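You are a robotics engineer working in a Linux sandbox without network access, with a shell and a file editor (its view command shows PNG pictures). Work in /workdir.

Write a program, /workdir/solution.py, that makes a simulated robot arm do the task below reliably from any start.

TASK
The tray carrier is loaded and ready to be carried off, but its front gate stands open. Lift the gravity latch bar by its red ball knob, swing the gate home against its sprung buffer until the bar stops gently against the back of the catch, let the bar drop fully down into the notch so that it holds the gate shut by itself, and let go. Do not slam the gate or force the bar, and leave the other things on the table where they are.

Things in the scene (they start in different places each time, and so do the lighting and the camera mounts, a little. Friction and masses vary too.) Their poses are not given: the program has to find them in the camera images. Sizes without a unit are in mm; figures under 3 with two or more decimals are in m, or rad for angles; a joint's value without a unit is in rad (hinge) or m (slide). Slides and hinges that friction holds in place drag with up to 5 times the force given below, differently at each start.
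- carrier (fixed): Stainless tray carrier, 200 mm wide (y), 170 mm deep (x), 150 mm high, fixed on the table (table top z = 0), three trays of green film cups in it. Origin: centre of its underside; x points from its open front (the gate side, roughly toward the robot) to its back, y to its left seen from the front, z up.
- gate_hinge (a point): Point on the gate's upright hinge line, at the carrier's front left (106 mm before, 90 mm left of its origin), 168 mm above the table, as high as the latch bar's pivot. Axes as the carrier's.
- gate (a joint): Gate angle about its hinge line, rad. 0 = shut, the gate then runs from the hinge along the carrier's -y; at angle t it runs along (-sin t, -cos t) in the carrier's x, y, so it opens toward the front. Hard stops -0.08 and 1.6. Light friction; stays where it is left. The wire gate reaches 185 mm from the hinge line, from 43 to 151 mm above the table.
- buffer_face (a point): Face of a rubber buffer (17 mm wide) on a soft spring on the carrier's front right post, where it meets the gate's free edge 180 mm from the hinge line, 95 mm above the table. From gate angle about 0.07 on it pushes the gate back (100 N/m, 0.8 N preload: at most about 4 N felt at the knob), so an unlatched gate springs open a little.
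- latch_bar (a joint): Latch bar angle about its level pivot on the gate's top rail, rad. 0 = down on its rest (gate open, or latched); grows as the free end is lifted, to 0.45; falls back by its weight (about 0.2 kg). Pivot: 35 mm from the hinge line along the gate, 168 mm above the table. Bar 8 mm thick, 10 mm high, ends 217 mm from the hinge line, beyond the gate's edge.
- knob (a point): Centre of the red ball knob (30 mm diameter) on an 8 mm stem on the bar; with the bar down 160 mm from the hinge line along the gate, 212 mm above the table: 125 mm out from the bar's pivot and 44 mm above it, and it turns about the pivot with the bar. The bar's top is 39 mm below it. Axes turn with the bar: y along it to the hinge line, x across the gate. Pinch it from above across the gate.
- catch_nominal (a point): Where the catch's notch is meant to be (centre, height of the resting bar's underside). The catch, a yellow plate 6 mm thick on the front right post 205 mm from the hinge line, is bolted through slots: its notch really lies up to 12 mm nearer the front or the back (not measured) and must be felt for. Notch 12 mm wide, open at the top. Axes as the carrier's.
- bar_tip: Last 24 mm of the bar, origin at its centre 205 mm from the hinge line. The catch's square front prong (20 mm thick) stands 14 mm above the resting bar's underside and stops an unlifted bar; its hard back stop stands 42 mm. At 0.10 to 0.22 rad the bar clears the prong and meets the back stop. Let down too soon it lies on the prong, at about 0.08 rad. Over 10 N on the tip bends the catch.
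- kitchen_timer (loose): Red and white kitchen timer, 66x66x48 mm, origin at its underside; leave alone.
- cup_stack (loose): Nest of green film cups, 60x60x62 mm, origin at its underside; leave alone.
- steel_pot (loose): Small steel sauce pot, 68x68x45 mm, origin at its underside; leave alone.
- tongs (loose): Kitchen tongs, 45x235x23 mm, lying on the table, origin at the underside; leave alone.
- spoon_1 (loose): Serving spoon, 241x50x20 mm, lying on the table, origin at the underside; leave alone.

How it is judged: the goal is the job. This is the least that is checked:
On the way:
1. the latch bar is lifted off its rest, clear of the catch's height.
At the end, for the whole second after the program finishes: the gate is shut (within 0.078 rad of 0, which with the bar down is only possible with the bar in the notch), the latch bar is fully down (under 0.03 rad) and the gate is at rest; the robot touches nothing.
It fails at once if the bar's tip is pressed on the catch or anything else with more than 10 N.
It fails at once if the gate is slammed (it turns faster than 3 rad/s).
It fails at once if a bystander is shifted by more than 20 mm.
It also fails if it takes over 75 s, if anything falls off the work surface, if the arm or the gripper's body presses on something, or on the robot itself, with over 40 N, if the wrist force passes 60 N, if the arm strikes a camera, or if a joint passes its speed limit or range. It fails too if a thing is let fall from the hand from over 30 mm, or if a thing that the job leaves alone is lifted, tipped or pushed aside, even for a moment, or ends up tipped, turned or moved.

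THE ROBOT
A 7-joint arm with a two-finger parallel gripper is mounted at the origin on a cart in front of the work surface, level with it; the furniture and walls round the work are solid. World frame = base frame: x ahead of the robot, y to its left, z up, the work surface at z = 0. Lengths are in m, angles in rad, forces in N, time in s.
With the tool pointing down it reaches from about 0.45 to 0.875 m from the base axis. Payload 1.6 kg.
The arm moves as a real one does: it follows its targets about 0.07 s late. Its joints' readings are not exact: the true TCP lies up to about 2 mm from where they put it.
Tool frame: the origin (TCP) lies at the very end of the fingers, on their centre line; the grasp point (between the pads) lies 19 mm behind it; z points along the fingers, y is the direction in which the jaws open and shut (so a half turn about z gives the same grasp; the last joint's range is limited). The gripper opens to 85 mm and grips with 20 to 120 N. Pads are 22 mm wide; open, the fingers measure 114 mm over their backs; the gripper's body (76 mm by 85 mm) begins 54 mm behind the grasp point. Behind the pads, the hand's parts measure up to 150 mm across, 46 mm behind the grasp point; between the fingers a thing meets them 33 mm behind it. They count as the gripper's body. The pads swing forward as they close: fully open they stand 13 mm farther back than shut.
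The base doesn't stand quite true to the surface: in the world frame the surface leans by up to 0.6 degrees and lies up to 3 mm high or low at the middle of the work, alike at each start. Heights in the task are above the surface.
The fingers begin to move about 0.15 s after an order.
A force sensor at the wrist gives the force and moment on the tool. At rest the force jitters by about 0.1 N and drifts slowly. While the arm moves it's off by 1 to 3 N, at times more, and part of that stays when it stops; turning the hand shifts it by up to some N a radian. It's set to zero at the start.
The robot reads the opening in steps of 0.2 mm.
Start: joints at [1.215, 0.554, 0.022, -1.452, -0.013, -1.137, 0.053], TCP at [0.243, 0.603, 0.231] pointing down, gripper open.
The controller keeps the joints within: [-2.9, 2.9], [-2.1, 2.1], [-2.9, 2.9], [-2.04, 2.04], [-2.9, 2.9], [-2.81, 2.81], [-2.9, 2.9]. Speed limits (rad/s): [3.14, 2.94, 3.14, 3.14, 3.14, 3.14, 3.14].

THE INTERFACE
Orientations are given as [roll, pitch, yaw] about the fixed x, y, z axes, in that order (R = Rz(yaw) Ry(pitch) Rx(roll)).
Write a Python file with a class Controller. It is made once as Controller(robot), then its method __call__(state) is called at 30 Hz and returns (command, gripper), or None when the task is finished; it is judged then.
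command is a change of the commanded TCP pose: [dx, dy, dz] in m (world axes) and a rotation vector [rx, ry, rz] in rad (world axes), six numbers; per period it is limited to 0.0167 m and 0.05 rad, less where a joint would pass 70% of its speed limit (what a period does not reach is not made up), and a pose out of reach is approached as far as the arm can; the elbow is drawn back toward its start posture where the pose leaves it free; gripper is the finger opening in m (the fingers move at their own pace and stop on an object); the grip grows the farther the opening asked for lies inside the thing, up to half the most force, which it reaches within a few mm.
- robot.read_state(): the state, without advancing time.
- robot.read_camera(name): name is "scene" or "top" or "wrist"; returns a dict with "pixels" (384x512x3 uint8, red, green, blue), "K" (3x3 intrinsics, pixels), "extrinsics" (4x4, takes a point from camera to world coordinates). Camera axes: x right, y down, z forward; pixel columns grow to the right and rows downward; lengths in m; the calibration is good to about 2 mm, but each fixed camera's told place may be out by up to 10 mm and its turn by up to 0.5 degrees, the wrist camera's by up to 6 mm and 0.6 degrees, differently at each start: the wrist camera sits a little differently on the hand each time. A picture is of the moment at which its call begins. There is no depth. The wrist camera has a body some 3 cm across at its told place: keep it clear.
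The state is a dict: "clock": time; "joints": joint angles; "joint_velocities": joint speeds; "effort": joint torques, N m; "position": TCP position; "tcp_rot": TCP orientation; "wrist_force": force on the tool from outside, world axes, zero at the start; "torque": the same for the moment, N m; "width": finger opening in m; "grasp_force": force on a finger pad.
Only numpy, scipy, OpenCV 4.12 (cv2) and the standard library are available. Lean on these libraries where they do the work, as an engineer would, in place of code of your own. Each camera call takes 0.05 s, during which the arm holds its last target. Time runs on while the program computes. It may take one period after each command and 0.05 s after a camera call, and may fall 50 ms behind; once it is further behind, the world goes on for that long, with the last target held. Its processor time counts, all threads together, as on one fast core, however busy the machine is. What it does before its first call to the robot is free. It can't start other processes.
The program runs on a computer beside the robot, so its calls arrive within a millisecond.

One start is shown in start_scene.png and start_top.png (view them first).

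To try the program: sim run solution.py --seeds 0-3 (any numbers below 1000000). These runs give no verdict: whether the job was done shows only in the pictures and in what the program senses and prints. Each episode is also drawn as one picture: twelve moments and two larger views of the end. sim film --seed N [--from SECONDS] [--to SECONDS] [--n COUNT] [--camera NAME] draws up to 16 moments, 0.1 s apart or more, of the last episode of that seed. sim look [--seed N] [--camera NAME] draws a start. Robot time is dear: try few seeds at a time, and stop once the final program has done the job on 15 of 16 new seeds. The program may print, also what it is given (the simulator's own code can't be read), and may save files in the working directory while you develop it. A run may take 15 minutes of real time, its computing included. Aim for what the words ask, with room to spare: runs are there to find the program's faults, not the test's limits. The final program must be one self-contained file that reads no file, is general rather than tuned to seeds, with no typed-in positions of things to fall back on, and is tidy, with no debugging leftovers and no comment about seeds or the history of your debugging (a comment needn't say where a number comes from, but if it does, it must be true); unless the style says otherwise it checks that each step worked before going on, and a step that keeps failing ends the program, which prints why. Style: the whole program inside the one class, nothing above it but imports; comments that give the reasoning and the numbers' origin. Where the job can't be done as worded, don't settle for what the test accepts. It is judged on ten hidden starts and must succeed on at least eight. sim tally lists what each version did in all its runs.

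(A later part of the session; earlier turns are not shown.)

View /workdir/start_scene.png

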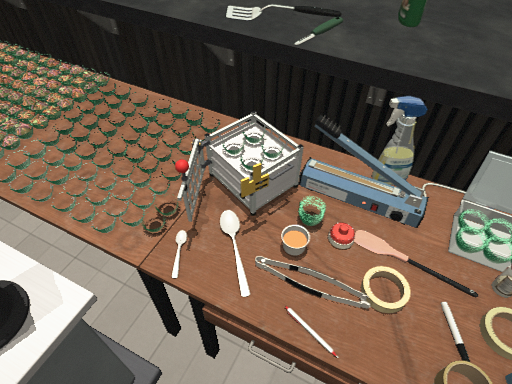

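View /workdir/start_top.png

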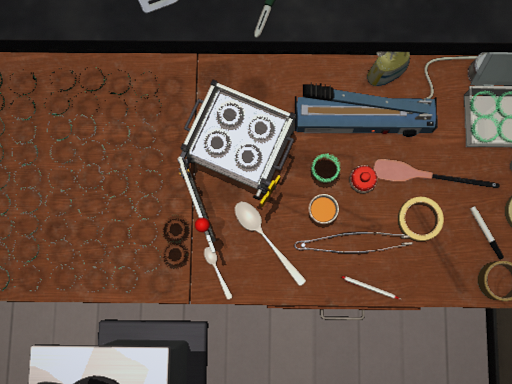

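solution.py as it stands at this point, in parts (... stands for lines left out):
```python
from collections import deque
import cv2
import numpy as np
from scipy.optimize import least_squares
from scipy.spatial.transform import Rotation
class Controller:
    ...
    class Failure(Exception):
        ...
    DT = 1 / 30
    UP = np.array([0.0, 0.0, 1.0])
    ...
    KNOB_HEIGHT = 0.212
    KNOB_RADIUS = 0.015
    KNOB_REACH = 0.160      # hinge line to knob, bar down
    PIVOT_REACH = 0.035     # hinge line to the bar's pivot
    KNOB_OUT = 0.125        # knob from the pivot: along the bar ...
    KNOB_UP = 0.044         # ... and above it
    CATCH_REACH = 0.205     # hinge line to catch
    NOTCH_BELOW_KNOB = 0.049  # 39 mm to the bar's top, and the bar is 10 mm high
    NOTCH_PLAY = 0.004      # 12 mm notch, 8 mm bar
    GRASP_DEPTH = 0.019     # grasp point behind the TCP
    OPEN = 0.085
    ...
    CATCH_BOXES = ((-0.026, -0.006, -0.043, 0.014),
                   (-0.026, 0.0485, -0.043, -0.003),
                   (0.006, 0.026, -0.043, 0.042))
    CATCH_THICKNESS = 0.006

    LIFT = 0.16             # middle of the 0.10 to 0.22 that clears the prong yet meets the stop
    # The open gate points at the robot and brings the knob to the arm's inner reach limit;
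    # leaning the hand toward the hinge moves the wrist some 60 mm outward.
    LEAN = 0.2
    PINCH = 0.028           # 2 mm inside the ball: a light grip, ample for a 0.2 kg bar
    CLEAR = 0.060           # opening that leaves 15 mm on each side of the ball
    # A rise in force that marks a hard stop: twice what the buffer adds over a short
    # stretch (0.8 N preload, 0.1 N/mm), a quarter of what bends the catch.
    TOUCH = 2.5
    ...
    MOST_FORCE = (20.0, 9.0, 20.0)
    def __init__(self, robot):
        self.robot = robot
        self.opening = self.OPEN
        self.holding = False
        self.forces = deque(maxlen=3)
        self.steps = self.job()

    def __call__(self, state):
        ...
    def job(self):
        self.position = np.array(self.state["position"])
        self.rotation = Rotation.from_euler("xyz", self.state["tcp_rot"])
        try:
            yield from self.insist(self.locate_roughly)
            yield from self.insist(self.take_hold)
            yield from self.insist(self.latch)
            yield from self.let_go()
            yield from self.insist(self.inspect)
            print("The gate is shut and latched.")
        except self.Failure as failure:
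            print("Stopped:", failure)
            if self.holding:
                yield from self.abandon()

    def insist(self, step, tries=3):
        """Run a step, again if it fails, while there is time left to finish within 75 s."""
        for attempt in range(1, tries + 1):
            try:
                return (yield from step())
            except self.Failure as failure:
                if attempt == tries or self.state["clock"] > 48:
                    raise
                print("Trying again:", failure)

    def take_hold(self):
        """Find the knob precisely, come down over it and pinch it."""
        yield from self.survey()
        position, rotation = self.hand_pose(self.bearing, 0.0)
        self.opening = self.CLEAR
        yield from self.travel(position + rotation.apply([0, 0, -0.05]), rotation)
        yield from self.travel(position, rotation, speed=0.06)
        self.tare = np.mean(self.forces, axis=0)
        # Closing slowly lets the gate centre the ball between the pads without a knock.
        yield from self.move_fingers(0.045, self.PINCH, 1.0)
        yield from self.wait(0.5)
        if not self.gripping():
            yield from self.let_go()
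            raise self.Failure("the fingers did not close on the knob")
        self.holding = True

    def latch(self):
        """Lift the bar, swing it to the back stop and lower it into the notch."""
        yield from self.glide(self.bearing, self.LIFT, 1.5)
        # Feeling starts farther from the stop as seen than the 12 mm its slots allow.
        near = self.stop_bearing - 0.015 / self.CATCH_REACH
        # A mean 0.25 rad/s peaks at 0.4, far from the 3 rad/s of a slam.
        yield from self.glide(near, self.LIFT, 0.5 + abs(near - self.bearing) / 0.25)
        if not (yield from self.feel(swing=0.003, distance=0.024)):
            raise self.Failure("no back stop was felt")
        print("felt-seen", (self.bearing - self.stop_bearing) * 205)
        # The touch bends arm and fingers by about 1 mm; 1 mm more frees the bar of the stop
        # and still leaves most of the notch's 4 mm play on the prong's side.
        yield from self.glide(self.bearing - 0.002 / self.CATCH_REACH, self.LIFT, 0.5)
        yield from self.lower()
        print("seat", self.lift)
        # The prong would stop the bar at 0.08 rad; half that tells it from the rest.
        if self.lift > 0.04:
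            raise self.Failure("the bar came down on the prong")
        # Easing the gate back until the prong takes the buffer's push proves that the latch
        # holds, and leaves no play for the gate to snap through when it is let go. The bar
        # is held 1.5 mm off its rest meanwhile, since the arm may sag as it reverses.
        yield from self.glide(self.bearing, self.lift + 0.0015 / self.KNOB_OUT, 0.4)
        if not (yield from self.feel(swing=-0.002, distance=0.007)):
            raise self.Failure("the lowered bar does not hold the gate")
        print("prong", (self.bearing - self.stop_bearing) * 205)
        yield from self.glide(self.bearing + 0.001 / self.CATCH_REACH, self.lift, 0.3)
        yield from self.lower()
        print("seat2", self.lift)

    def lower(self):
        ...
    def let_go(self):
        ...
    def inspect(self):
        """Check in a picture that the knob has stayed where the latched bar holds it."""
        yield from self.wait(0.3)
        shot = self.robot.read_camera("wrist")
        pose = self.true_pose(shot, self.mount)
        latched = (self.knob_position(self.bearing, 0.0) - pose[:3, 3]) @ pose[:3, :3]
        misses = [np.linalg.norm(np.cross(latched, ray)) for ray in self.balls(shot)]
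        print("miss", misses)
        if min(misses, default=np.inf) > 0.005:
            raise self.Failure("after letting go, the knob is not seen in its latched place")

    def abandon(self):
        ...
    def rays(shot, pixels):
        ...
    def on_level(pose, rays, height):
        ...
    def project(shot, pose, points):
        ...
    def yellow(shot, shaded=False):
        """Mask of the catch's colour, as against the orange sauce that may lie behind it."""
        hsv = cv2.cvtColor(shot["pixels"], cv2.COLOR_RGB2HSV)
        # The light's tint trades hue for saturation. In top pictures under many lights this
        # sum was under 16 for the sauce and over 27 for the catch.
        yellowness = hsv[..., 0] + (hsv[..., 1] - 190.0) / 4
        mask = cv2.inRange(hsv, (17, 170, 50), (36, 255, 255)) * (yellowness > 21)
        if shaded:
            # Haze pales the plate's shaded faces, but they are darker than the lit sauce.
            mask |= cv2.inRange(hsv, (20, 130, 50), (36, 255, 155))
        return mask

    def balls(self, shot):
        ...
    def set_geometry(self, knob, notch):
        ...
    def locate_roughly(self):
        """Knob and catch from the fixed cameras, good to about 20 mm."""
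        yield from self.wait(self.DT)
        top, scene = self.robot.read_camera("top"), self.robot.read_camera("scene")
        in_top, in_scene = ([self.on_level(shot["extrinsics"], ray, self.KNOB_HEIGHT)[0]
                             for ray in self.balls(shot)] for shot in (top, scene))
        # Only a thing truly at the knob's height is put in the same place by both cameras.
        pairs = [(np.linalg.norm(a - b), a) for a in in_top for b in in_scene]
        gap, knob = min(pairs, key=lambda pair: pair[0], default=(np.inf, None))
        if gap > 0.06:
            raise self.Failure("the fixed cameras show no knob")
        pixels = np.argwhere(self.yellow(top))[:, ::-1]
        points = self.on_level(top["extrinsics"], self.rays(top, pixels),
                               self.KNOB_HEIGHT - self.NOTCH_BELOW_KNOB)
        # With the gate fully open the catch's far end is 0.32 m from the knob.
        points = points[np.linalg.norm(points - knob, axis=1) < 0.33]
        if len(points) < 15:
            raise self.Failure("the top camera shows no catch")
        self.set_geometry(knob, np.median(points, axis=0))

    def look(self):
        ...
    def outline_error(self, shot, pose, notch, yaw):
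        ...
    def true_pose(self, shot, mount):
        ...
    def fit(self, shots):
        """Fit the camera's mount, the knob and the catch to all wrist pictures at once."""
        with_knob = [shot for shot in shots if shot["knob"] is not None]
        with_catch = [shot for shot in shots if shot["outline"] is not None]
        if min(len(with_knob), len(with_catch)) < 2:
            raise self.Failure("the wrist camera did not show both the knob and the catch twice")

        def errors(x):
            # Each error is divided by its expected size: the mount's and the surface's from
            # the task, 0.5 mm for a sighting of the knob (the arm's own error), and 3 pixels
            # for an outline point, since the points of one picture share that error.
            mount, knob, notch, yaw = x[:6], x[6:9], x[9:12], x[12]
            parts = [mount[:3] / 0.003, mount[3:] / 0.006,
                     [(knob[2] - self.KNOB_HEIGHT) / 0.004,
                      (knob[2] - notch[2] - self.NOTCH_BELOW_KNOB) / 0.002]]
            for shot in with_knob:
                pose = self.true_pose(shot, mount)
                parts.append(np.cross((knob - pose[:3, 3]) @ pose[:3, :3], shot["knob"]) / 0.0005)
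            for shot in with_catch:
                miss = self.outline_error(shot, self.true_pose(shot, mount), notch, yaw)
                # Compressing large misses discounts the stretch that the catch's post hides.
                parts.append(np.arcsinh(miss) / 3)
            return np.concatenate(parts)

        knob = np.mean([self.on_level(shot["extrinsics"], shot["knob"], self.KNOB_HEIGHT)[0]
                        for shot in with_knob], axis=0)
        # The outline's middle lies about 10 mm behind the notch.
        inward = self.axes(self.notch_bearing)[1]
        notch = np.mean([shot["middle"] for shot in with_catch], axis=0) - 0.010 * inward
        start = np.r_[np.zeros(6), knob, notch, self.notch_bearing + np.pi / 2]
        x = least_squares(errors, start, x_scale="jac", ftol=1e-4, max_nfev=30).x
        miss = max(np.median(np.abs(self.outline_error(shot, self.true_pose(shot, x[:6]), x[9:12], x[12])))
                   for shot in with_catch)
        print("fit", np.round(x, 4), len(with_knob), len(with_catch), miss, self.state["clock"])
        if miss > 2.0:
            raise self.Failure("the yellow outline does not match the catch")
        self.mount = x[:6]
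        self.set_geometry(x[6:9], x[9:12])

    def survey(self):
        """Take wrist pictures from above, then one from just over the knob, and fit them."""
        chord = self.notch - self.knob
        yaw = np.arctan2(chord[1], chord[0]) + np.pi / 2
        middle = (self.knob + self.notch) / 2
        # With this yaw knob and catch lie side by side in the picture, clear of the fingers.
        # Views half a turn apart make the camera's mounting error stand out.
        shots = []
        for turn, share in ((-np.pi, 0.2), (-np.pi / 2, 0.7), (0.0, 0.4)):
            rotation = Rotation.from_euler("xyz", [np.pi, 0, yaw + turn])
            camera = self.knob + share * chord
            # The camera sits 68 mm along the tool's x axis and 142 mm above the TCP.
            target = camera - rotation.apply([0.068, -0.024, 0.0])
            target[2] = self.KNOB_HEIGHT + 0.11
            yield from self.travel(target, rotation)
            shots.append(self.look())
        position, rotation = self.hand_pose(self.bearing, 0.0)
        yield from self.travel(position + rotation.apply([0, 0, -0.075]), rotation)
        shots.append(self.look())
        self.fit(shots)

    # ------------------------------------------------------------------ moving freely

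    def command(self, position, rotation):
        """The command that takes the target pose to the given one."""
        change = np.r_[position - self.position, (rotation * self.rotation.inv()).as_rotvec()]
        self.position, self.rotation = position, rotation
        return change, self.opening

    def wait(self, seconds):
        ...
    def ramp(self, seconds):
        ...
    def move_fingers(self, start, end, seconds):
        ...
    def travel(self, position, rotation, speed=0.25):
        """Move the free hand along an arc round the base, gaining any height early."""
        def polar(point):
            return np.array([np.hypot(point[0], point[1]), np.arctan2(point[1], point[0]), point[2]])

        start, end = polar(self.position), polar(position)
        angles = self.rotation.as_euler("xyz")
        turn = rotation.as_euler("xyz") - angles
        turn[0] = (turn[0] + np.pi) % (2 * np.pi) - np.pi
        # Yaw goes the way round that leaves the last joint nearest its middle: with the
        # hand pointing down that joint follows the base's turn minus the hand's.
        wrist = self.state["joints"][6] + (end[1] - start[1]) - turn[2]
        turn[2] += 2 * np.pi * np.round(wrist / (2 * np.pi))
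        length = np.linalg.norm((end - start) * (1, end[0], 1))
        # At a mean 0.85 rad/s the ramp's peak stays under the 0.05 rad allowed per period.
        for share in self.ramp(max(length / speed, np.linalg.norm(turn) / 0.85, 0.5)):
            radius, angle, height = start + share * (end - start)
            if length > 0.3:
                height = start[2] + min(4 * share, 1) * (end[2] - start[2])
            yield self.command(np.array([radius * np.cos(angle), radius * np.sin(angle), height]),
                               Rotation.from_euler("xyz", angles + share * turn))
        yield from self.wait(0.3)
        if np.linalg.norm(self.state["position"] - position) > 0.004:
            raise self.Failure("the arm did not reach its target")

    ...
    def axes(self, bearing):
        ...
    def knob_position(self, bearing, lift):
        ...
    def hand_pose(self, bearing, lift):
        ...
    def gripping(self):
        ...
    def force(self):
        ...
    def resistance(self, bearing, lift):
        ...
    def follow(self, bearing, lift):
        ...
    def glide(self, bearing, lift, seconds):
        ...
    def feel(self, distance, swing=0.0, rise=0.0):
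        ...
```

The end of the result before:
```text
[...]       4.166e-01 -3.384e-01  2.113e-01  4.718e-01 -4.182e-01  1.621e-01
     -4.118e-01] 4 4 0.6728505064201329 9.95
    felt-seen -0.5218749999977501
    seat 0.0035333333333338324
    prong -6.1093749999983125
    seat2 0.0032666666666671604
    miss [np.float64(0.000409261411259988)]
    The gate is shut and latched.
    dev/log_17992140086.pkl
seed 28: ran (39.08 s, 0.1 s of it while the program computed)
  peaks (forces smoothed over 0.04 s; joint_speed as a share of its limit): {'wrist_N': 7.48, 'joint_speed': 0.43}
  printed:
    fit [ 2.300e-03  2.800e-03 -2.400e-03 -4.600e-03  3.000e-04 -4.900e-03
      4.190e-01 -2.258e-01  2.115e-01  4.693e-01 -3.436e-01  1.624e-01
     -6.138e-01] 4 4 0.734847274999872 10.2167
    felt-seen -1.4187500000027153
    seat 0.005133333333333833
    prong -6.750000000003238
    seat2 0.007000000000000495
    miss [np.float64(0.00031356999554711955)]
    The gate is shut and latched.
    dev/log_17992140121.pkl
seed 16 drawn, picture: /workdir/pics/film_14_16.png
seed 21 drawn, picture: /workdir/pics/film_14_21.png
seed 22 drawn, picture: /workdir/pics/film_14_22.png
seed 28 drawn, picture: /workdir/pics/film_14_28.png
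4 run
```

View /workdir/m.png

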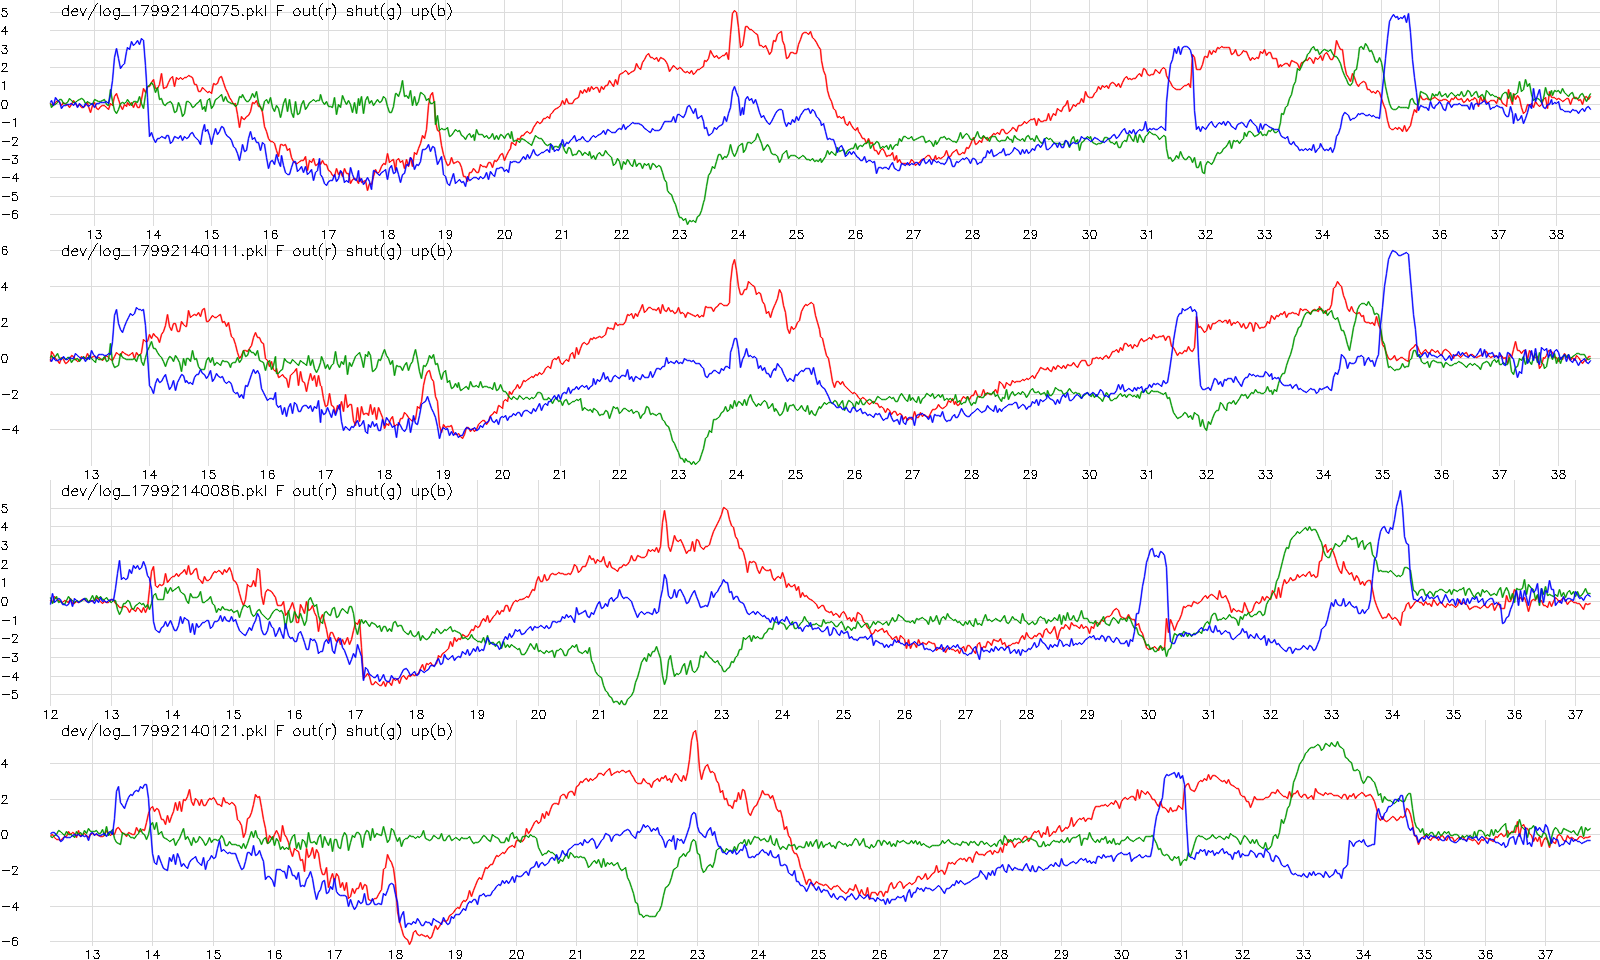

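```bash
cd /workdir; python3 - <<'E'
import re
s=open('solution.py').read()
def rep(a,b):
    global s
    assert s.count(a)==1,a
    s=s.replace(a,b)
s=re.sub(r' *print\("(felt-seen|seat|seat2|prong|miss|fit)",.*\n','',s)
rep("moves the wrist some 60 mm outward.","keeps the wrist farther out.")
rep("""In top pictures under many lights this
        # sum was under 16 for the sauce and over 27 for the catch.""","""In top pictures under many lights the
        # median of this sum was at most 16 for the sauce and at least 27 for the catch.""")
rep("far end is 0.32 m from the knob.","far end is about 0.3 m from the knob.")
rep("""        self.opening = self.OPEN
        self.holding = False
""","""        self.state = None
        self.position = self.rotation = None    # the commanded TCP pose
        self.opening = self.OPEN
        self.holding = False
        self.knob = self.notch = self.hinge = None
        self.bearing = self.lift = None         # the angles at which the hand holds gate and bar
        self.notch_bearing = self.stop_bearing = None
        self.mount = None                       # correction to the wrist camera's told pose
        self.tare = None
""")
rep("""        self.position = np.array(self.state["position"])
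        self.rotation = Rotation.from_euler("xyz", self.state["tcp_rot"])
        try:""","""        self.position, self.rotation = self.actual_pose()
        try:""")
rep("""    def command(self""","""    def actual_pose(self):
        return np.array(self.state["position"]), Rotation.from_euler("xyz", self.state["tcp_rot"])

    def command(self""")
rep("""        # At a mean 0.85 rad/s the ramp's peak stays under the 0.05 rad allowed per period.
        for share in self.ramp(max(length / speed, np.linalg.norm(turn) / 0.85, 0.5)):""",
"""        # At a mean 0.75 rad/s the ramp's peak stays under the 0.05 rad allowed per period.
        for share in self.ramp(max(length / speed, np.linalg.norm(turn) / 0.75, 0.5)):""")
rep("""            if length > 0.3:
""","""            if length > 0.3:    # a long way: rise within its first quarter
""")
rep("""        if np.linalg.norm(self.state["position"] - position) > 0.004:
            raise""","""        reached, turned = self.actual_pose()
        if np.linalg.norm(reached - position) > 0.004 or (turned * rotation.inv()).magnitude() > 0.03:
            self.position, self.rotation = reached, turned
            raise""")
i=s.index("        middle = (self.knob + self.notch) / 2"); j=s.index("        position, rotation = self.hand_pose(self.bearing, 0.0)\n        yield from self.travel(position + rotation.apply([0, 0, -0.075])")
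s=s[:i]+'''        position, rotation = self.actual_pose()
        camera_on_hand = rotation.inv().apply(
            self.robot.read_camera("wrist")["extrinsics"][:3, 3] - position)
        # With this yaw knob and catch lie side by side in the picture, clear of the fingers.
        # Views half a turn apart make the camera's mounting error stand out, and taking them
        # at different shares of the way from knob to catch gives parallax.
        shots = []
        for turn, share in ((-np.pi, 0.2), (-np.pi / 2, 0.7), (0.0, 0.4)):
            rotation = Rotation.from_euler("xyz", [np.pi, 0, yaw + turn])
            position = self.knob + share * chord - rotation.apply(camera_on_hand)
            position[2] = self.KNOB_HEIGHT + 0.11   # high enough to have both in view
            yield from self.travel(position, rotation)
            shots.append(self.look())
'''+s[j:]
rep("""        miss = max(np.median(np.abs(self.outline_error(shot, self.true_pose(shot, x[:6]), x[9:12], x[12])))
                   for shot in with_catch)
        if miss > 2.0:
""","""        mount, knob, notch, yaw = x[:6], x[6:9], x[9:12], x[12]
        misses = [self.outline_error(shot, self.true_pose(shot, mount), notch, yaw)
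                  for shot in with_catch]
        if np.median(np.abs(np.concatenate(misses))) > 1.5:     # a good fit leaves under 1 pixel
""")
rep("""        self.mount = x[:6]
        self.set_geometry(x[6:9], x[9:12])""","""        self.mount = mount
        self.set_geometry(knob, notch)""")
rep("""        if min(misses, default=np.inf) > 0.005:""","""        # A bar lying on the prong would hold the knob about 10 mm from there.
        if min(misses, default=np.inf) > 0.005:""")
rep('''        """Run a step, again if it fails, while there is time left to finish within 75 s."""
''','''        """Run a step, again if it fails, while time is left: latching and leaving take 25 s."""
''')
rep("""        if not (yield from self.feel(swing=0.003, distance=0.024)):""","""        # 24 mm at the knob is 30 mm at the tip: as far beyond that place as before it.
        if not (yield from self.feel(swing=0.003, distance=0.024)):""")
rep("""        yield from self.glide(self.bearing + 0.001 / self.CATCH_REACH, self.lift, 0.3)
""","""        # Take the 1 mm of bending out again, then set the bar fully on its rest.
        yield from self.glide(self.bearing + 0.001 / self.CATCH_REACH, self.lift, 0.3)
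""")
open('solution.py','w').write(s)
E
cat solution.py dev/tail.py > dev/fault.py; cat >> dev/fault.py <<'E'
    def feel(s, distance, swing=0.0, rise=0.0):
        if swing > 0 and not hasattr(s, '_once'):
            s._once = True
            yield from super().feel(0.003, swing=swing)
            return True
        return (yield from super().feel(distance, swing=swing, rise=rise))
E
sim run dev/fault.py --seeds 11 | tee dev/out.txt; python3 dev/plot.py $(grep -o 'dev/log.*pkl' dev/out.txt); python3 -c "
import pickle,sys,numpy as np
J=np.array([l['joints'] for l in pickle.load(open(sys.argv[1],'rb'))['log']]);print(J.min(0),J.max(0))" $(grep -o 'dev/log.*pkl' dev/out.txt); cat solution.py
```

View /workdir/m.png

```text
seed 11: ran (47.57 s)
  peaks (forces smoothed over 0.04 s; joint_speed as a share of its limit): {'wrist_N': 6.59, 'joint_speed': 0.59}
  printed:
    Trying again: the bar came down on the prong
    The gate is shut and latched.
    dev/log_17992141300.pkl
seed 11 drawn, picture: /workdir/pics/film_15_11.png
1 run
[-0.66529159  0.17436005 -0.60368821 -1.94744302 -0.37341055 -1.29014676
 -1.47055854] [ 1.21519313  0.55372531  0.02247283 -1.40341819  0.21251259 -0.92604707
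  2.20649822]
from collections import deque

import cv2
import numpy as np
from scipy.optimize import least_squares
from scipy.spatial.transform import Rotation


class Controller:
    """Shuts the carrier's gate and drops its gravity latch into the notch.

    The cameras find the red knob and the yellow catch; their known distances
    from the hinge line then give the hinge. The hand pinches the knob and moves
    as if it were part of the bar, so that its pose follows from two angles: the
    gate's bearing (its direction in the world, growing as it shuts) and the
    bar's lift. The back stop, the bar's rest and the prong are found by touch.

    The steps are generators that yield one command per period. Units: m, rad, N, s.
    """

    class Failure(Exception):
        """A step did not work; the text says why."""

    DT = 1 / 30
    UP = np.array([0.0, 0.0, 1.0])

    # From the task's description.
    KNOB_HEIGHT = 0.212
    KNOB_RADIUS = 0.015
    KNOB_REACH = 0.160      # hinge line to knob, bar down
    PIVOT_REACH = 0.035     # hinge line to the bar's pivot
    KNOB_OUT = 0.125        # knob from the pivot: along the bar ...
    KNOB_UP = 0.044         # ... and above it
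    CATCH_REACH = 0.205     # hinge line to catch
    NOTCH_BELOW_KNOB = 0.049  # 39 mm to the bar's top, and the bar is 10 mm high
    NOTCH_PLAY = 0.004      # 12 mm notch, 8 mm bar
    GRASP_DEPTH = 0.019     # grasp point behind the TCP
    OPEN = 0.085

    # The catch plate as overlapping boxes (front, back, bottom, top), measured from the
    # notch's centre: prong, base, back stop. Prong and heights above the notch are given;
    # the stop's width and the base's size were measured in wrist pictures.
    CATCH_BOXES = ((-0.026, -0.006, -0.043, 0.014),
                   (-0.026, 0.0485, -0.043, -0.003),
                   (0.006, 0.026, -0.043, 0.042))
    CATCH_THICKNESS = 0.006

    LIFT = 0.16             # middle of the 0.10 to 0.22 that clears the prong yet meets the stop
    # The open gate points at the robot and brings the knob to the arm's inner reach limit;
    # leaning the hand toward the hinge keeps the wrist farther out.
    LEAN = 0.2
    PINCH = 0.028           # 2 mm inside the ball: a light grip, ample for a 0.2 kg bar
    CLEAR = 0.060           # opening that leaves 15 mm on each side of the ball
    # A rise in force that marks a hard stop: twice what the buffer adds over a short
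    # stretch (0.8 N preload, 0.1 N/mm), a quarter of what bends the catch.
    TOUCH = 2.5
    # Most force along the gate, across it and upward. The knob has the shorter lever, so
    # 9 N across the gate is 7 N at the tip; the other two are borne by the pivot and rest.
    MOST_FORCE = (20.0, 9.0, 20.0)

    def __init__(self, robot):
        self.robot = robot
        self.state = None
        self.position = self.rotation = None    # the commanded TCP pose
        self.opening = self.OPEN
        self.holding = False
        self.knob = self.notch = self.hinge = None
        self.bearing = self.lift = None         # the angles at which the hand holds gate and bar
        self.notch_bearing = self.stop_bearing = None
        self.mount = None                       # correction to the wrist camera's told pose
        self.tare = None
        self.forces = deque(maxlen=3)
        self.steps = self.job()

    def __call__(self, state):
        self.state = state
        self.forces.append(state["wrist_force"])
        return next(self.steps, None)

    # ------------------------------------------------------------------ the job

    def job(self):
        self.position, self.rotation = self.actual_pose()
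        try:
            yield from self.insist(self.locate_roughly)
            yield from self.insist(self.take_hold)
            yield from self.insist(self.latch)
            yield from self.let_go()
            yield from self.insist(self.inspect)
            print("The gate is shut and latched.")
        except self.Failure as failure:
            print("Stopped:", failure)
            if self.holding:
                yield from self.abandon()

    def insist(self, step, tries=3):
        """Run a step, again if it fails, while time is left: latching and leaving take 25 s."""
        for attempt in range(1, tries + 1):
            try:
                return (yield from step())
            except self.Failure as failure:
                if attempt == tries or self.state["clock"] > 48:
                    raise
                print("Trying again:", failure)

    def take_hold(self):
        """Find the knob precisely, come down over it and pinch it."""
        yield from self.survey()
        position, rotation = self.hand_pose(self.bearing, 0.0)
        self.opening = self.CLEAR
        yield from self.travel(position + rotation.apply([0, 0, -0.05]), rotation)
        yield from self.travel(position, rotation, speed=0.06)
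        self.tare = np.mean(self.forces, axis=0)
        # Closing slowly lets the gate centre the ball between the pads without a knock.
        yield from self.move_fingers(0.045, self.PINCH, 1.0)
        yield from self.wait(0.5)
        if not self.gripping():
            yield from self.let_go()
            raise self.Failure("the fingers did not close on the knob")
        self.holding = True

    def latch(self):
        """Lift the bar, swing it to the back stop and lower it into the notch."""
        yield from self.glide(self.bearing, self.LIFT, 1.5)
        # Feeling starts farther from the stop as seen than the 12 mm its slots allow.
        near = self.stop_bearing - 0.015 / self.CATCH_REACH
        # A mean 0.25 rad/s peaks at 0.4, far from the 3 rad/s of a slam.
        yield from self.glide(near, self.LIFT, 0.5 + abs(near - self.bearing) / 0.25)
        # 24 mm at the knob is 30 mm at the tip: as far beyond that place as before it.
        if not (yield from self.feel(swing=0.003, distance=0.024)):
            raise self.Failure("no back stop was felt")
        # The touch bends arm and fingers by about 1 mm; 1 mm more frees the bar of the stop
        # and still leaves most of the notch's 4 mm play on the prong's side.
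        yield from self.glide(self.bearing - 0.002 / self.CATCH_REACH, self.LIFT, 0.5)
        yield from self.lower()
        # The prong would stop the bar at 0.08 rad; half that tells it from the rest.
        if self.lift > 0.04:
            raise self.Failure("the bar came down on the prong")
        # Easing the gate back until the prong takes the buffer's push proves that the latch
        # holds, and leaves no play for the gate to snap through when it is let go. The bar
        # is held 1.5 mm off its rest meanwhile, since the arm may sag as it reverses.
        yield from self.glide(self.bearing, self.lift + 0.0015 / self.KNOB_OUT, 0.4)
        if not (yield from self.feel(swing=-0.002, distance=0.007)):
            raise self.Failure("the lowered bar does not hold the gate")
        # Take the 1 mm of bending out again, then set the bar fully on its rest.
        yield from self.glide(self.bearing + 0.001 / self.CATCH_REACH, self.lift, 0.3)
        yield from self.lower()

    def lower(self):
        """Let the bar down until something bears it."""
        # Quickly only to 0.115 rad, 4 mm at the knob above where the prong could be met.
        if self.lift > 0.115:
            yield from self.glide(self.bearing, 0.115, 0.8)
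        # The arm is stiff upright, about 15 N/mm, and runs on for 0.1 s: 3 N at 2 mm/s.
        if not (yield from self.feel(rise=-0.002, distance=self.lift * self.KNOB_OUT + 0.005)):
            raise self.Failure("the bar's rest was not felt")

    def let_go(self):
        """Open slowly, so that the gate settles gently, and draw the hand back."""
        self.holding = False
        yield from self.move_fingers(self.PINCH, 0.040, 1.2)
        self.opening = self.CLEAR
        yield from self.wait(0.5)
        yield from self.travel(self.position + self.rotation.apply([0, 0, -0.08]), self.rotation, 0.08)

    def inspect(self):
        """Check in a picture that the knob has stayed where the latched bar holds it."""
        yield from self.wait(0.3)
        shot = self.robot.read_camera("wrist")
        pose = self.true_pose(shot, self.mount)
        latched = (self.knob_position(self.bearing, 0.0) - pose[:3, 3]) @ pose[:3, :3]
        misses = [np.linalg.norm(np.cross(latched, ray)) for ray in self.balls(shot)]
        # A bar lying on the prong would hold the knob about 10 mm from there.
        if min(misses, default=np.inf) > 0.005:
            raise self.Failure("after letting go, the knob is not seen in its latched place")

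    def abandon(self):
        """After a failure, set the bar down if that can be done, and let go."""
        for step in (self.lower, self.let_go):
            try:
                yield from step()
            except self.Failure as failure:
                print("While backing out:", failure)

    # ------------------------------------------------------------------ seeing

    @staticmethod
    def rays(shot, pixels):
        """Unit rays through pixels, in the camera's axes."""
        rays = np.c_[pixels, np.ones(len(pixels))] @ np.linalg.inv(shot["K"]).T
        return rays / np.linalg.norm(rays, axis=1, keepdims=True)

    @staticmethod
    def on_level(pose, rays, height):
        """Where camera rays meet the level plane at a height."""
        rays = np.atleast_2d(rays) @ pose[:3, :3].T
        return pose[:3, 3] + rays * (height - pose[2, 3]) / rays[:, 2:]

    @staticmethod
    def project(shot, pose, points):
        image = (points - pose[:3, 3]) @ pose[:3, :3] @ np.transpose(shot["K"])
        return image[:, :2] / image[:, 2:]

    @staticmethod
    def yellow(shot, shaded=False):
        """Mask of the catch's colour, as against the orange sauce that may lie behind it."""
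        hsv = cv2.cvtColor(shot["pixels"], cv2.COLOR_RGB2HSV)
        # The light's tint trades hue for saturation. In top pictures under many lights the
        # median of this sum was at most 16 for the sauce and at least 27 for the catch.
        yellowness = hsv[..., 0] + (hsv[..., 1] - 190.0) / 4
        mask = cv2.inRange(hsv, (17, 170, 50), (36, 255, 255)) * (yellowness > 21)
        if shaded:
            # Haze pales the plate's shaded faces, but they are darker than the lit sauce.
            mask |= cv2.inRange(hsv, (20, 130, 50), (36, 255, 155))
        return mask

    def balls(self, shot):
        """Rays to the red round things that are the knob's size if they are at its height."""
        red, green, blue = np.moveaxis(shot["pixels"].astype(np.float32), 2, 0)
        # Gloss and haze add grey to the ball, so it is told from the brown table less by its
        # saturation than by its green and blue being alike.
        mask = ((red > 40) & (np.maximum(green, blue) < 0.55 * red)
                & (red - green - 2 * (green - blue) > 0.33 * red))
        pose, focal = shot["extrinsics"], shot["K"][0][0]
        found = []
        for contour in cv2.findContours(mask.astype(np.uint8), cv2.RETR_EXTERNAL,
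                                        cv2.CHAIN_APPROX_NONE)[0]:
            if len(contour) < 16:
                continue
            # The rays that graze a ball form a round cone about the ray to its centre.
            rim = self.rays(shot, contour[:, 0])
            axis = np.linalg.lstsq(rim, np.ones(len(rim)), rcond=None)[0]
            axis /= np.linalg.norm(axis)
            spread = focal * np.arccos(np.clip(rim @ axis, -1, 1))
            distance = np.linalg.norm(self.on_level(pose, axis, self.KNOB_HEIGHT)[0] - pose[:3, 3])
            expected = focal * self.KNOB_RADIUS / distance
            # The contour runs through the outermost pixels, half a pixel inside the rim.
            if abs(spread.mean() + 0.5 - expected) < 0.25 * expected and spread.std() < 0.8:
                found.append(axis)
        return found

    def set_geometry(self, knob, notch):
        """Place the hinge at its known distances from knob and notch, on the gate's left."""
        chord = (notch - knob)[:2]
        length = np.linalg.norm(chord)
        along = (self.KNOB_REACH ** 2 - self.CATCH_REACH ** 2 + length ** 2) / (2 * length)
        if abs(along) >= self.KNOB_REACH:
            raise self.Failure("the knob and the catch as seen do not fit one hinge")
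        aside = np.sqrt(self.KNOB_REACH ** 2 - along ** 2)
        offset = (along * chord + aside * np.array([-chord[1], chord[0]])) / length
        self.knob, self.notch = knob, notch
        self.hinge = knob + np.r_[offset, 0.0]      # at the resting knob's height
        self.bearing, self.lift = np.arctan2(-offset[1], -offset[0]), 0.0
        swing = np.arctan2(*(chord - offset)[::-1]) - self.bearing
        self.notch_bearing = self.bearing + swing % (2 * np.pi)
        self.stop_bearing = self.notch_bearing + self.NOTCH_PLAY / 2 / self.CATCH_REACH

    def locate_roughly(self):
        """Knob and catch from the fixed cameras, good to about 20 mm."""
        yield from self.wait(self.DT)
        top, scene = self.robot.read_camera("top"), self.robot.read_camera("scene")
        in_top, in_scene = ([self.on_level(shot["extrinsics"], ray, self.KNOB_HEIGHT)[0]
                             for ray in self.balls(shot)] for shot in (top, scene))
        # Only a thing truly at the knob's height is put in the same place by both cameras.
        pairs = [(np.linalg.norm(a - b), a) for a in in_top for b in in_scene]
        gap, knob = min(pairs, key=lambda pair: pair[0], default=(np.inf, None))
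        if gap > 0.06:
            raise self.Failure("the fixed cameras show no knob")
        pixels = np.argwhere(self.yellow(top))[:, ::-1]
        points = self.on_level(top["extrinsics"], self.rays(top, pixels),
                               self.KNOB_HEIGHT - self.NOTCH_BELOW_KNOB)
        # With the gate fully open the catch's far end is about 0.3 m from the knob.
        points = points[np.linalg.norm(points - knob, axis=1) < 0.33]
        if len(points) < 15:
            raise self.Failure("the top camera shows no catch")
        self.set_geometry(knob, np.median(points, axis=0))

    def look(self):
        """A wrist picture, with the ray to the knob and the catch's outline where they show."""
        shot = self.robot.read_camera("wrist")
        pose = shot["extrinsics"]
        shot["knob"] = shot["outline"] = None
        for ray in self.balls(shot):
            if np.linalg.norm(self.on_level(pose, ray, self.knob[2])[0] - self.knob) < 0.05:
                shot["knob"] = ray
        # Traced at twice the size, the contour lies within a quarter pixel of the mask's edge.
        mask = cv2.resize(self.yellow(shot, shaded=True), None, fx=2, fy=2) // 128
        contours = cv2.findContours(mask, cv2.RETR_EXTERNAL, cv2.CHAIN_APPROX_NONE)[0]
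        for contour in sorted(contours, key=len):
            outline = (contour[::4, 0] - 0.5) / 2
            # The picture's border is no edge of the catch.
            outline = outline[np.all((outline > 1) & (outline < (510, 382)), axis=1)]
            if len(outline) > 40:
                points = self.on_level(pose, self.rays(shot, outline), self.notch[2])
                if np.linalg.norm(points.mean(axis=0) - self.notch) < 0.06:
                    shot["outline"], shot["middle"] = outline, points.mean(axis=0)
        return shot

    def outline_error(self, shot, pose, notch, yaw):
        """Signed distances in pixels from the seen outline to that of the modelled catch."""
        turn = Rotation.from_euler("z", yaw).as_matrix()
        sides = (-self.CATCH_THICKNESS / 2, self.CATCH_THICKNESS / 2)
        distances = []
        for box in self.CATCH_BOXES:
            corners = np.array([(x, y, z) for x in box[:2] for y in sides for z in box[2:]])
            pixels = self.project(shot, pose, corners @ turn.T + notch)
            hull = pixels[cv2.convexHull(pixels.astype(np.float32), returnPoints=False)[:, 0]]
            normals = (np.roll(hull, -1, axis=0) - hull)[:, ::-1] * (1, -1)
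            normals /= np.linalg.norm(normals, axis=1, keepdims=True)
            distances.append((shot["outline"] @ normals.T - (hull * normals).sum(axis=1)).max(axis=1))
        return np.min(distances, axis=0)

    def true_pose(self, shot, mount):
        """The wrist camera's told pose, corrected by a shift and a turn in its own axes."""
        correction = np.eye(4)
        correction[:3, :3] = Rotation.from_rotvec(mount[3:]).as_matrix()
        correction[:3, 3] = mount[:3]
        return shot["extrinsics"] @ correction

    def fit(self, shots):
        """Fit the camera's mount, the knob and the catch to all wrist pictures at once."""
        with_knob = [shot for shot in shots if shot["knob"] is not None]
        with_catch = [shot for shot in shots if shot["outline"] is not None]
        if min(len(with_knob), len(with_catch)) < 2:
            raise self.Failure("the wrist camera did not show both the knob and the catch twice")

        def errors(x):
            # Each error is divided by its expected size: the mount's and the surface's from
            # the task, 0.5 mm for a sighting of the knob (the arm's own error), and 3 pixels
            # for an outline point, since the points of one picture share that error.
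            mount, knob, notch, yaw = x[:6], x[6:9], x[9:12], x[12]
            parts = [mount[:3] / 0.003, mount[3:] / 0.006,
                     [(knob[2] - self.KNOB_HEIGHT) / 0.004,
                      (knob[2] - notch[2] - self.NOTCH_BELOW_KNOB) / 0.002]]
            for shot in with_knob:
                pose = self.true_pose(shot, mount)
                parts.append(np.cross((knob - pose[:3, 3]) @ pose[:3, :3], shot["knob"]) / 0.0005)
            for shot in with_catch:
                miss = self.outline_error(shot, self.true_pose(shot, mount), notch, yaw)
                # Compressing large misses discounts the stretch that the catch's post hides.
                parts.append(np.arcsinh(miss) / 3)
            return np.concatenate(parts)

        knob = np.mean([self.on_level(shot["extrinsics"], shot["knob"], self.KNOB_HEIGHT)[0]
                        for shot in with_knob], axis=0)
        # The outline's middle lies about 10 mm behind the notch.
        inward = self.axes(self.notch_bearing)[1]
        notch = np.mean([shot["middle"] for shot in with_catch], axis=0) - 0.010 * inward
        start = np.r_[np.zeros(6), knob, notch, self.notch_bearing + np.pi / 2]
        x = least_squares(errors, start, x_scale="jac", ftol=1e-4, max_nfev=30).x
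        mount, knob, notch, yaw = x[:6], x[6:9], x[9:12], x[12]
        misses = [self.outline_error(shot, self.true_pose(shot, mount), notch, yaw)
                  for shot in with_catch]
        if np.median(np.abs(np.concatenate(misses))) > 1.5:     # a good fit leaves under 1 pixel
            raise self.Failure("the yellow outline does not match the catch")
        self.mount = mount
        self.set_geometry(knob, notch)

    def survey(self):
        """Take wrist pictures from above, then one from just over the knob, and fit them."""
        chord = self.notch - self.knob
        yaw = np.arctan2(chord[1], chord[0]) + np.pi / 2
        position, rotation = self.actual_pose()
        camera_on_hand = rotation.inv().apply(
            self.robot.read_camera("wrist")["extrinsics"][:3, 3] - position)
        # With this yaw knob and catch lie side by side in the picture, clear of the fingers.
        # Views half a turn apart make the camera's mounting error stand out, and taking them
        # at different shares of the way from knob to catch gives parallax.
        shots = []
        for turn, share in ((-np.pi, 0.2), (-np.pi / 2, 0.7), (0.0, 0.4)):
            rotation = Rotation.from_euler("xyz", [np.pi, 0, yaw + turn])
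            position = self.knob + share * chord - rotation.apply(camera_on_hand)
            position[2] = self.KNOB_HEIGHT + 0.11   # high enough to have both in view
            yield from self.travel(position, rotation)
            shots.append(self.look())
        position, rotation = self.hand_pose(self.bearing, 0.0)
        yield from self.travel(position + rotation.apply([0, 0, -0.075]), rotation)
        shots.append(self.look())
        self.fit(shots)

    # ------------------------------------------------------------------ moving freely

    def actual_pose(self):
        return np.array(self.state["position"]), Rotation.from_euler("xyz", self.state["tcp_rot"])

    def command(self, position, rotation):
        """The command that takes the target pose to the given one."""
        change = np.r_[position - self.position, (rotation * self.rotation.inv()).as_rotvec()]
        self.position, self.rotation = position, rotation
        return change, self.opening

    def wait(self, seconds):
        for _ in range(round(seconds / self.DT)):
            yield np.zeros(6), self.opening

    def ramp(self, seconds):
        """Shares from 0 to 1, one per period, starting and ending at rest."""
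        count = max(round(seconds / self.DT), 1)
        return (1 - np.cos(np.pi * np.arange(1, count + 1) / count)) / 2

    def move_fingers(self, start, end, seconds):
        for opening in np.linspace(start, end, round(seconds / self.DT)):
            self.opening = opening
            yield from self.wait(self.DT)

    def travel(self, position, rotation, speed=0.25):
        """Move the free hand along an arc round the base, gaining any height early."""
        def polar(point):
            return np.array([np.hypot(point[0], point[1]), np.arctan2(point[1], point[0]), point[2]])

        start, end = polar(self.position), polar(position)
        angles = self.rotation.as_euler("xyz")
        turn = rotation.as_euler("xyz") - angles
        turn[0] = (turn[0] + np.pi) % (2 * np.pi) - np.pi
        # Yaw goes the way round that leaves the last joint nearest its middle: with the
        # hand pointing down that joint follows the base's turn minus the hand's.
        wrist = self.state["joints"][6] + (end[1] - start[1]) - turn[2]
        turn[2] += 2 * np.pi * np.round(wrist / (2 * np.pi))
        length = np.linalg.norm((end - start) * (1, end[0], 1))
        # At a mean 0.75 rad/s the ramp's peak stays under the 0.05 rad allowed per period.
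        for share in self.ramp(max(length / speed, np.linalg.norm(turn) / 0.75, 0.5)):
            radius, angle, height = start + share * (end - start)
            if length > 0.3:    # a long way: rise within its first quarter
                height = start[2] + min(4 * share, 1) * (end[2] - start[2])
            yield self.command(np.array([radius * np.cos(angle), radius * np.sin(angle), height]),
                               Rotation.from_euler("xyz", angles + share * turn))
        yield from self.wait(0.3)
        reached, turned = self.actual_pose()
        if np.linalg.norm(reached - position) > 0.004 or (turned * rotation.inv()).magnitude() > 0.03:
            self.position, self.rotation = reached, turned
            raise self.Failure("the arm did not reach its target")

    # ------------------------------------------------------------------ moving with the knob

    def axes(self, bearing):
        """Rows: out along the gate, the way it shuts, up."""
        return Rotation.from_euler("z", bearing).as_matrix().T

    def knob_position(self, bearing, lift):
        reach = self.PIVOT_REACH + self.KNOB_OUT * np.cos(lift) - self.KNOB_UP * np.sin(lift)
        rise = self.KNOB_OUT * np.sin(lift) + self.KNOB_UP * (np.cos(lift) - 1)
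        return self.hinge + np.array([reach, 0.0, rise]) @ self.axes(bearing)

    def hand_pose(self, bearing, lift):
        """TCP pose that holds the knob, jaws across the gate, camera on the hinge's side."""
        rotation = Rotation.from_euler("xyz", [np.pi, self.LEAN + lift, bearing + np.pi])
        return self.knob_position(bearing, lift) + rotation.apply([0, 0, self.GRASP_DEPTH]), rotation

    def gripping(self):
        return (self.state["grasp_force"] > 8
                and abs(self.state["width"] - 2 * self.KNOB_RADIUS) < 0.004)

    def force(self):
        """Smoothed force on the hand since just before the grasp, in the gate's axes."""
        return self.axes(self.bearing) @ (np.mean(self.forces, axis=0) - self.tare)

    def resistance(self, bearing, lift):
        """The part of the force that opposes the knob's step to the given angles."""
        step = self.knob_position(bearing, lift) - self.knob_position(self.bearing, self.lift)
        return -self.force() @ self.axes(self.bearing) @ step / (np.linalg.norm(step) + 1e-12)

    def follow(self, bearing, lift):
        """One period's move to new gate and bar angles, with grip and force checked."""
        force = self.force()
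        if not self.gripping():
            raise self.Failure("the knob slipped from the fingers")
        # A move that eases an excessive force is allowed, so that the hand can back out.
        if np.any(np.abs(force) > self.MOST_FORCE) and self.resistance(bearing, lift) > 0:
            raise self.Failure(f"the knob resists with {np.linalg.norm(force):.0f} N")
        # The knob cannot move along the gate, so force that way beyond the sensor's 2 N or so
        # of error means the hinge is misplaced: shift it, slowly enough for the arm's lag.
        excess = force[0] - np.clip(force[0], -2.0, 2.0)
        self.hinge = self.hinge + self.axes(bearing)[0] * excess * 0.0003 * self.DT
        self.bearing, self.lift = bearing, lift
        return self.command(*self.hand_pose(bearing, lift))

    def glide(self, bearing, lift, seconds):
        """Move the held knob smoothly to the given gate and bar angles."""
        start, end = np.array([self.bearing, self.lift]), np.array([bearing, lift])
        for share in self.ramp(seconds):
            yield self.follow(*(start + share * (end - start)))

    def feel(self, distance, swing=0.0, rise=0.0):
        """Creep the knob at the given speeds; True at a hard stop within the distance.

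        The sensor's zero wanders and the buffer's push is unknown, so a stop is told by
        the resistance rising within 0.7 s, and by its staying up once the arm has halted.
        """
        yield from self.wait(0.25)
        speed = np.hypot(swing, rise)
        rates = np.array([swing / self.KNOB_REACH, rise / self.KNOB_OUT])
        recent = deque(maxlen=round(0.7 / self.DT))
        for _ in range(round(distance / speed / self.DT)):
            angles = np.array([self.bearing, self.lift]) + rates * self.DT
            recent.append(self.resistance(*angles))
            before = np.median(list(recent)[:5])
            if recent[-1] - before > self.TOUCH:
                yield from self.wait(0.2)
                if self.resistance(*angles) - before > 0.8 * self.TOUCH:
                    return True
            yield self.follow(*angles)
        return False
```

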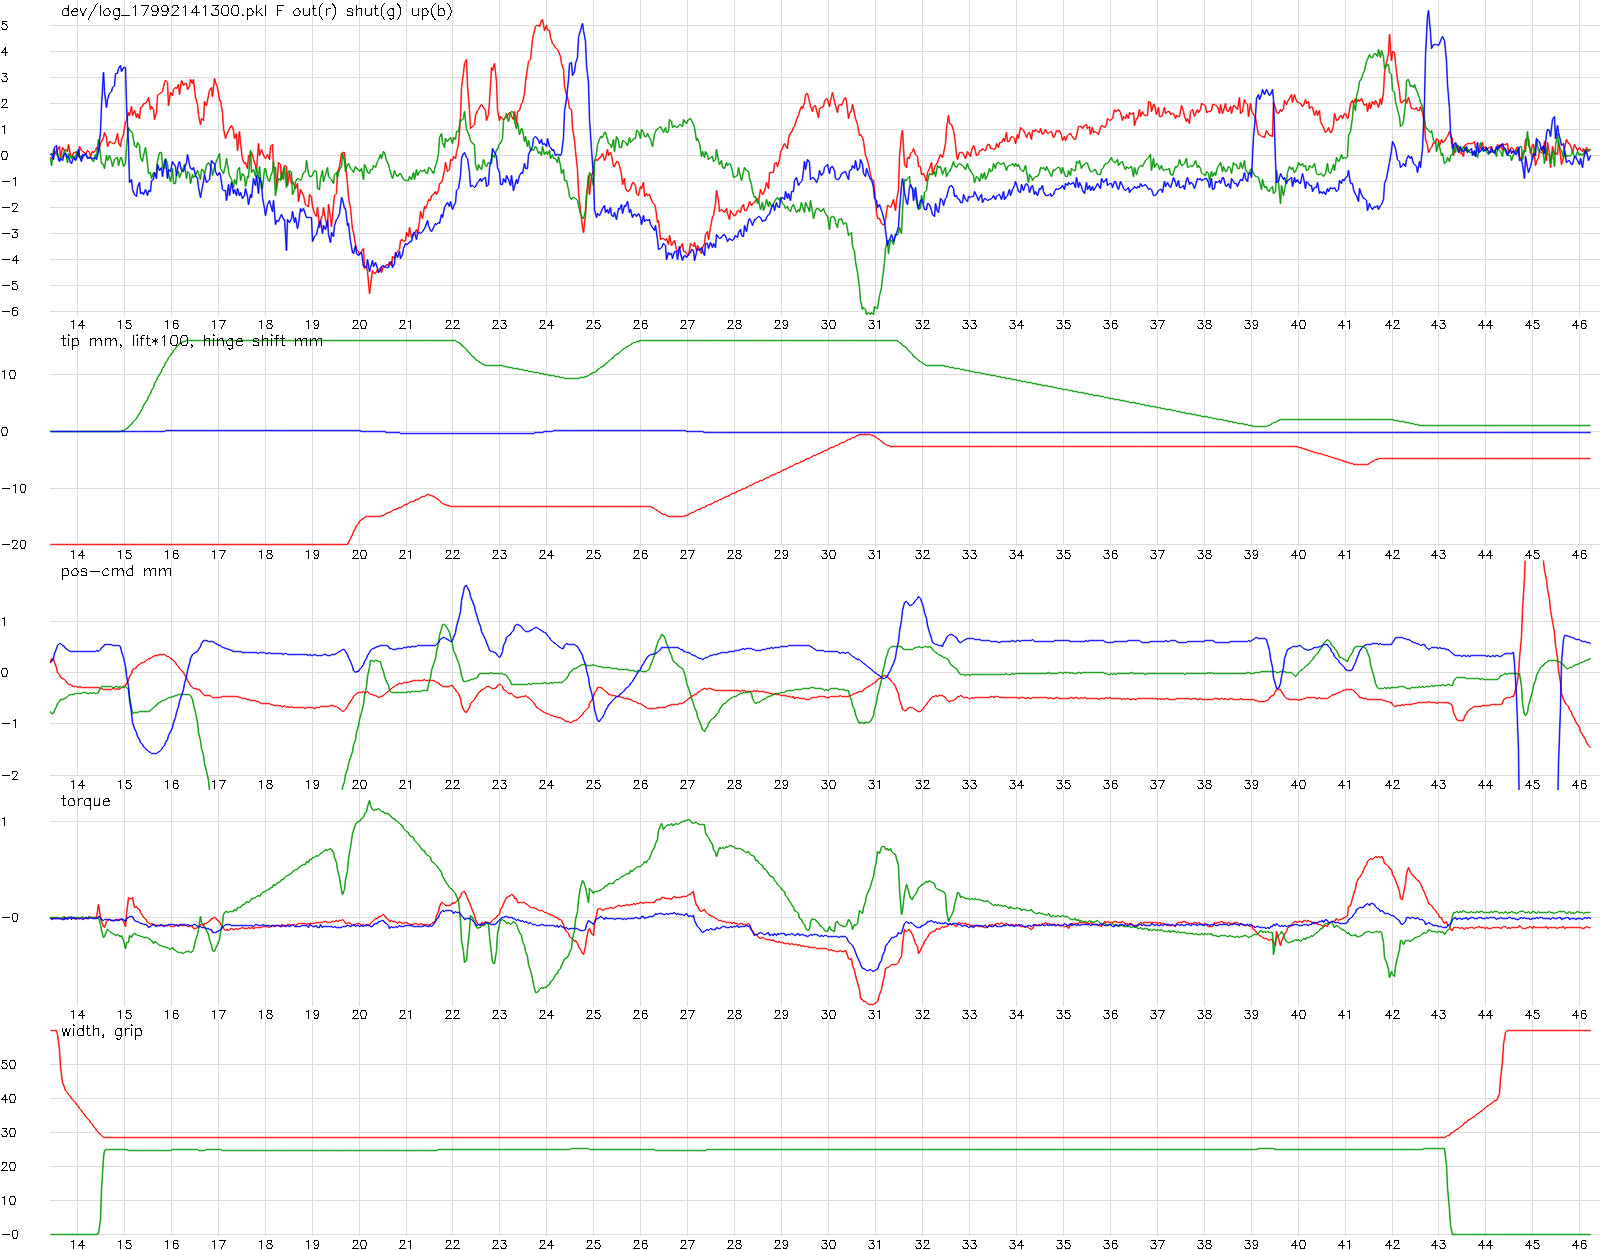

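```bash
cd /workdir; python3 - <<'E'
import pickle,numpy as np
L=pickle.load(open('dev/log_17992141300.pkl','rb'))['log']
V=np.abs([l['joint_velocities'] for l in L]); i=V.max(1).argmax(); print(L[i]['clock'],V[i],V.max(0))
s=open('solution.py').read()
def rep(a,b):
    global s
    assert s.count(a)==1,a
    s=s.replace(a,b)
rep("    UP = np.array([0.0, 0.0, 1.0])\n","")
rep("""    # 9 N across the gate is 7 N at the tip; the other two are borne by the pivot and rest.
    MOST_FORCE = (20.0, 9.0, 20.0)""","""    # 9 N across and 12 N upward are 7 and 9 N at the tip; the first is borne by the pivot.
    MOST_FORCE = (20.0, 9.0, 12.0)""")
rep("""        # Quickly only to 0.115 rad, 4 mm at the knob above where the prong could be met.
        if self.lift > 0.115:
            yield from self.glide(self.bearing, 0.115, 0.8)""","""        # Quickly only to 0.125 rad, some 5 mm at the knob above where the prong could be met.
        if self.lift > 0.125:
            yield from self.glide(self.bearing, 0.125, 0.7)""")
rep("latching and leaving take 25 s","latching and leaving take 27 s")
rep('self.state["clock"] > 48','self.state["clock"] > 45')
open('solution.py','w').write(s)
E
sim run solution.py --seeds 1000-1003
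```

```text
10.9333 [0.92917959 0.15856397 0.18544718 0.33181604 0.40041836 0.00184202
 1.83792758] [0.92917959 0.24412243 0.22370021 0.36415673 0.45170901 0.28170727
 1.83792758]
seed 1000: ran (40.97 s)
  peaks (forces smoothed over 0.04 s; joint_speed as a share of its limit): {'wrist_N': 6.87, 'joint_speed': 0.45}
  printed:
    The gate is shut and latched.
seed 1001: ran (40.28 s, 0.08 s of it while the program computed)
  peaks (forces smoothed over 0.04 s; joint_speed as a share of its limit): {'wrist_N': 7.08, 'joint_speed': 0.37}
  printed:
    The gate is shut and latched.
seed 1002: ran (41.43 s)
  peaks (forces smoothed over 0.04 s; joint_speed as a share of its limit): {'wrist_N': 6.59, 'joint_speed': 0.54}
  printed:
    The gate is shut and latched.
seed 1003: ran (41.2 s, 0.07 s of it while the program computed)
  peaks (forces smoothed over 0.04 s; joint_speed as a share of its limit): {'wrist_N': 7.59, 'joint_speed': 0.61}
  printed:
    The gate is shut and latched.
seed 1000 drawn, picture: /workdir/pics/film_19_1000.png
seed 1001 drawn, picture: /workdir/pics/film_19_1001.png
seed 1002 drawn, picture: /workdir/pics/film_19_1002.png
seed 1003 drawn, picture: /workdir/pics/film_19_1003.png
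4 run
```

```bash
cd /workdir; python3 - <<'E'
s=open('solution.py').read()
a="""allowed per period.
        for share in self.ramp(max(length / speed, np.linalg.norm(turn) / 0.75, 0.5)):"""
b="""allowed per period.
        # Short moves get a full second, since base and wrist turns add up in the last joint.
        for share in self.ramp(max(length / speed, np.linalg.norm(turn) / 0.75, 1.0)):"""
assert a in s; open('solution.py','w').write(s.replace(a,b))
E
sim run solution.py --seeds 2000-2007 | grep -v drawn
```

```text
seed 2000: ran (42.73 s, 0.06 s of it while the program computed)
  peaks (forces smoothed over 0.04 s; joint_speed as a share of its limit): {'wrist_N': 6.55, 'joint_speed': 0.38}
  printed:
    Trying again: after letting go, the knob is not seen in its latched place
    Trying again: after letting go, the knob is not seen in its latched place
    Stopped: after letting go, the knob is not seen in its latched place
seed 2001: ran (41.33 s)
  peaks (forces smoothed over 0.04 s; joint_speed as a share of its limit): {'wrist_N': 7.79, 'joint_speed': 0.37}
  printed:
    The gate is shut and latched.
seed 2002: ran (42.75 s, 0.08 s of it while the program computed)
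  peaks (forces smoothed over 0.04 s; joint_speed as a share of its limit): {'wrist_N': 7.12, 'joint_speed': 0.38}
  printed:
    The gate is shut and latched.
seed 2003: ran (41.0 s, 0.07 s of it while the program computed)
  peaks (forces smoothed over 0.04 s; joint_speed as a share of its limit): {'wrist_N': 8.51, 'joint_speed': 0.38}
  printed:
    The gate is shut and latched.
seed 2004: ran (42.27 s, 0.07 s of it while the program computed)
  peaks (forces smoothed over 0.04 s; joint_speed as a share of its limit): {'wrist_N': 7.8, 'joint_speed': 0.38}
  printed:
    The gate is shut and latched.
seed 2005: ran (41.1 s)
  peaks (forces smoothed over 0.04 s; joint_speed as a share of its limit): {'wrist_N': 8.52, 'joint_speed': 0.37}
  printed:
    The gate is shut and latched.
seed 2006: ran (42.77 s, 0.07 s of it while the program computed)
  peaks (forces smoothed over 0.04 s; joint_speed as a share of its limit): {'wrist_N': 7.2, 'joint_speed': 0.38}
  printed:
    The gate is shut and latched.
seed 2007: ran (42.25 s, 0.05 s of it while the program computed)
  peaks (forces smoothed over 0.04 s; joint_speed as a share of its limit): {'wrist_N': 7.19, 'joint_speed': 0.38}
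  printed:
    The gate is shut and latched.
8 run
```

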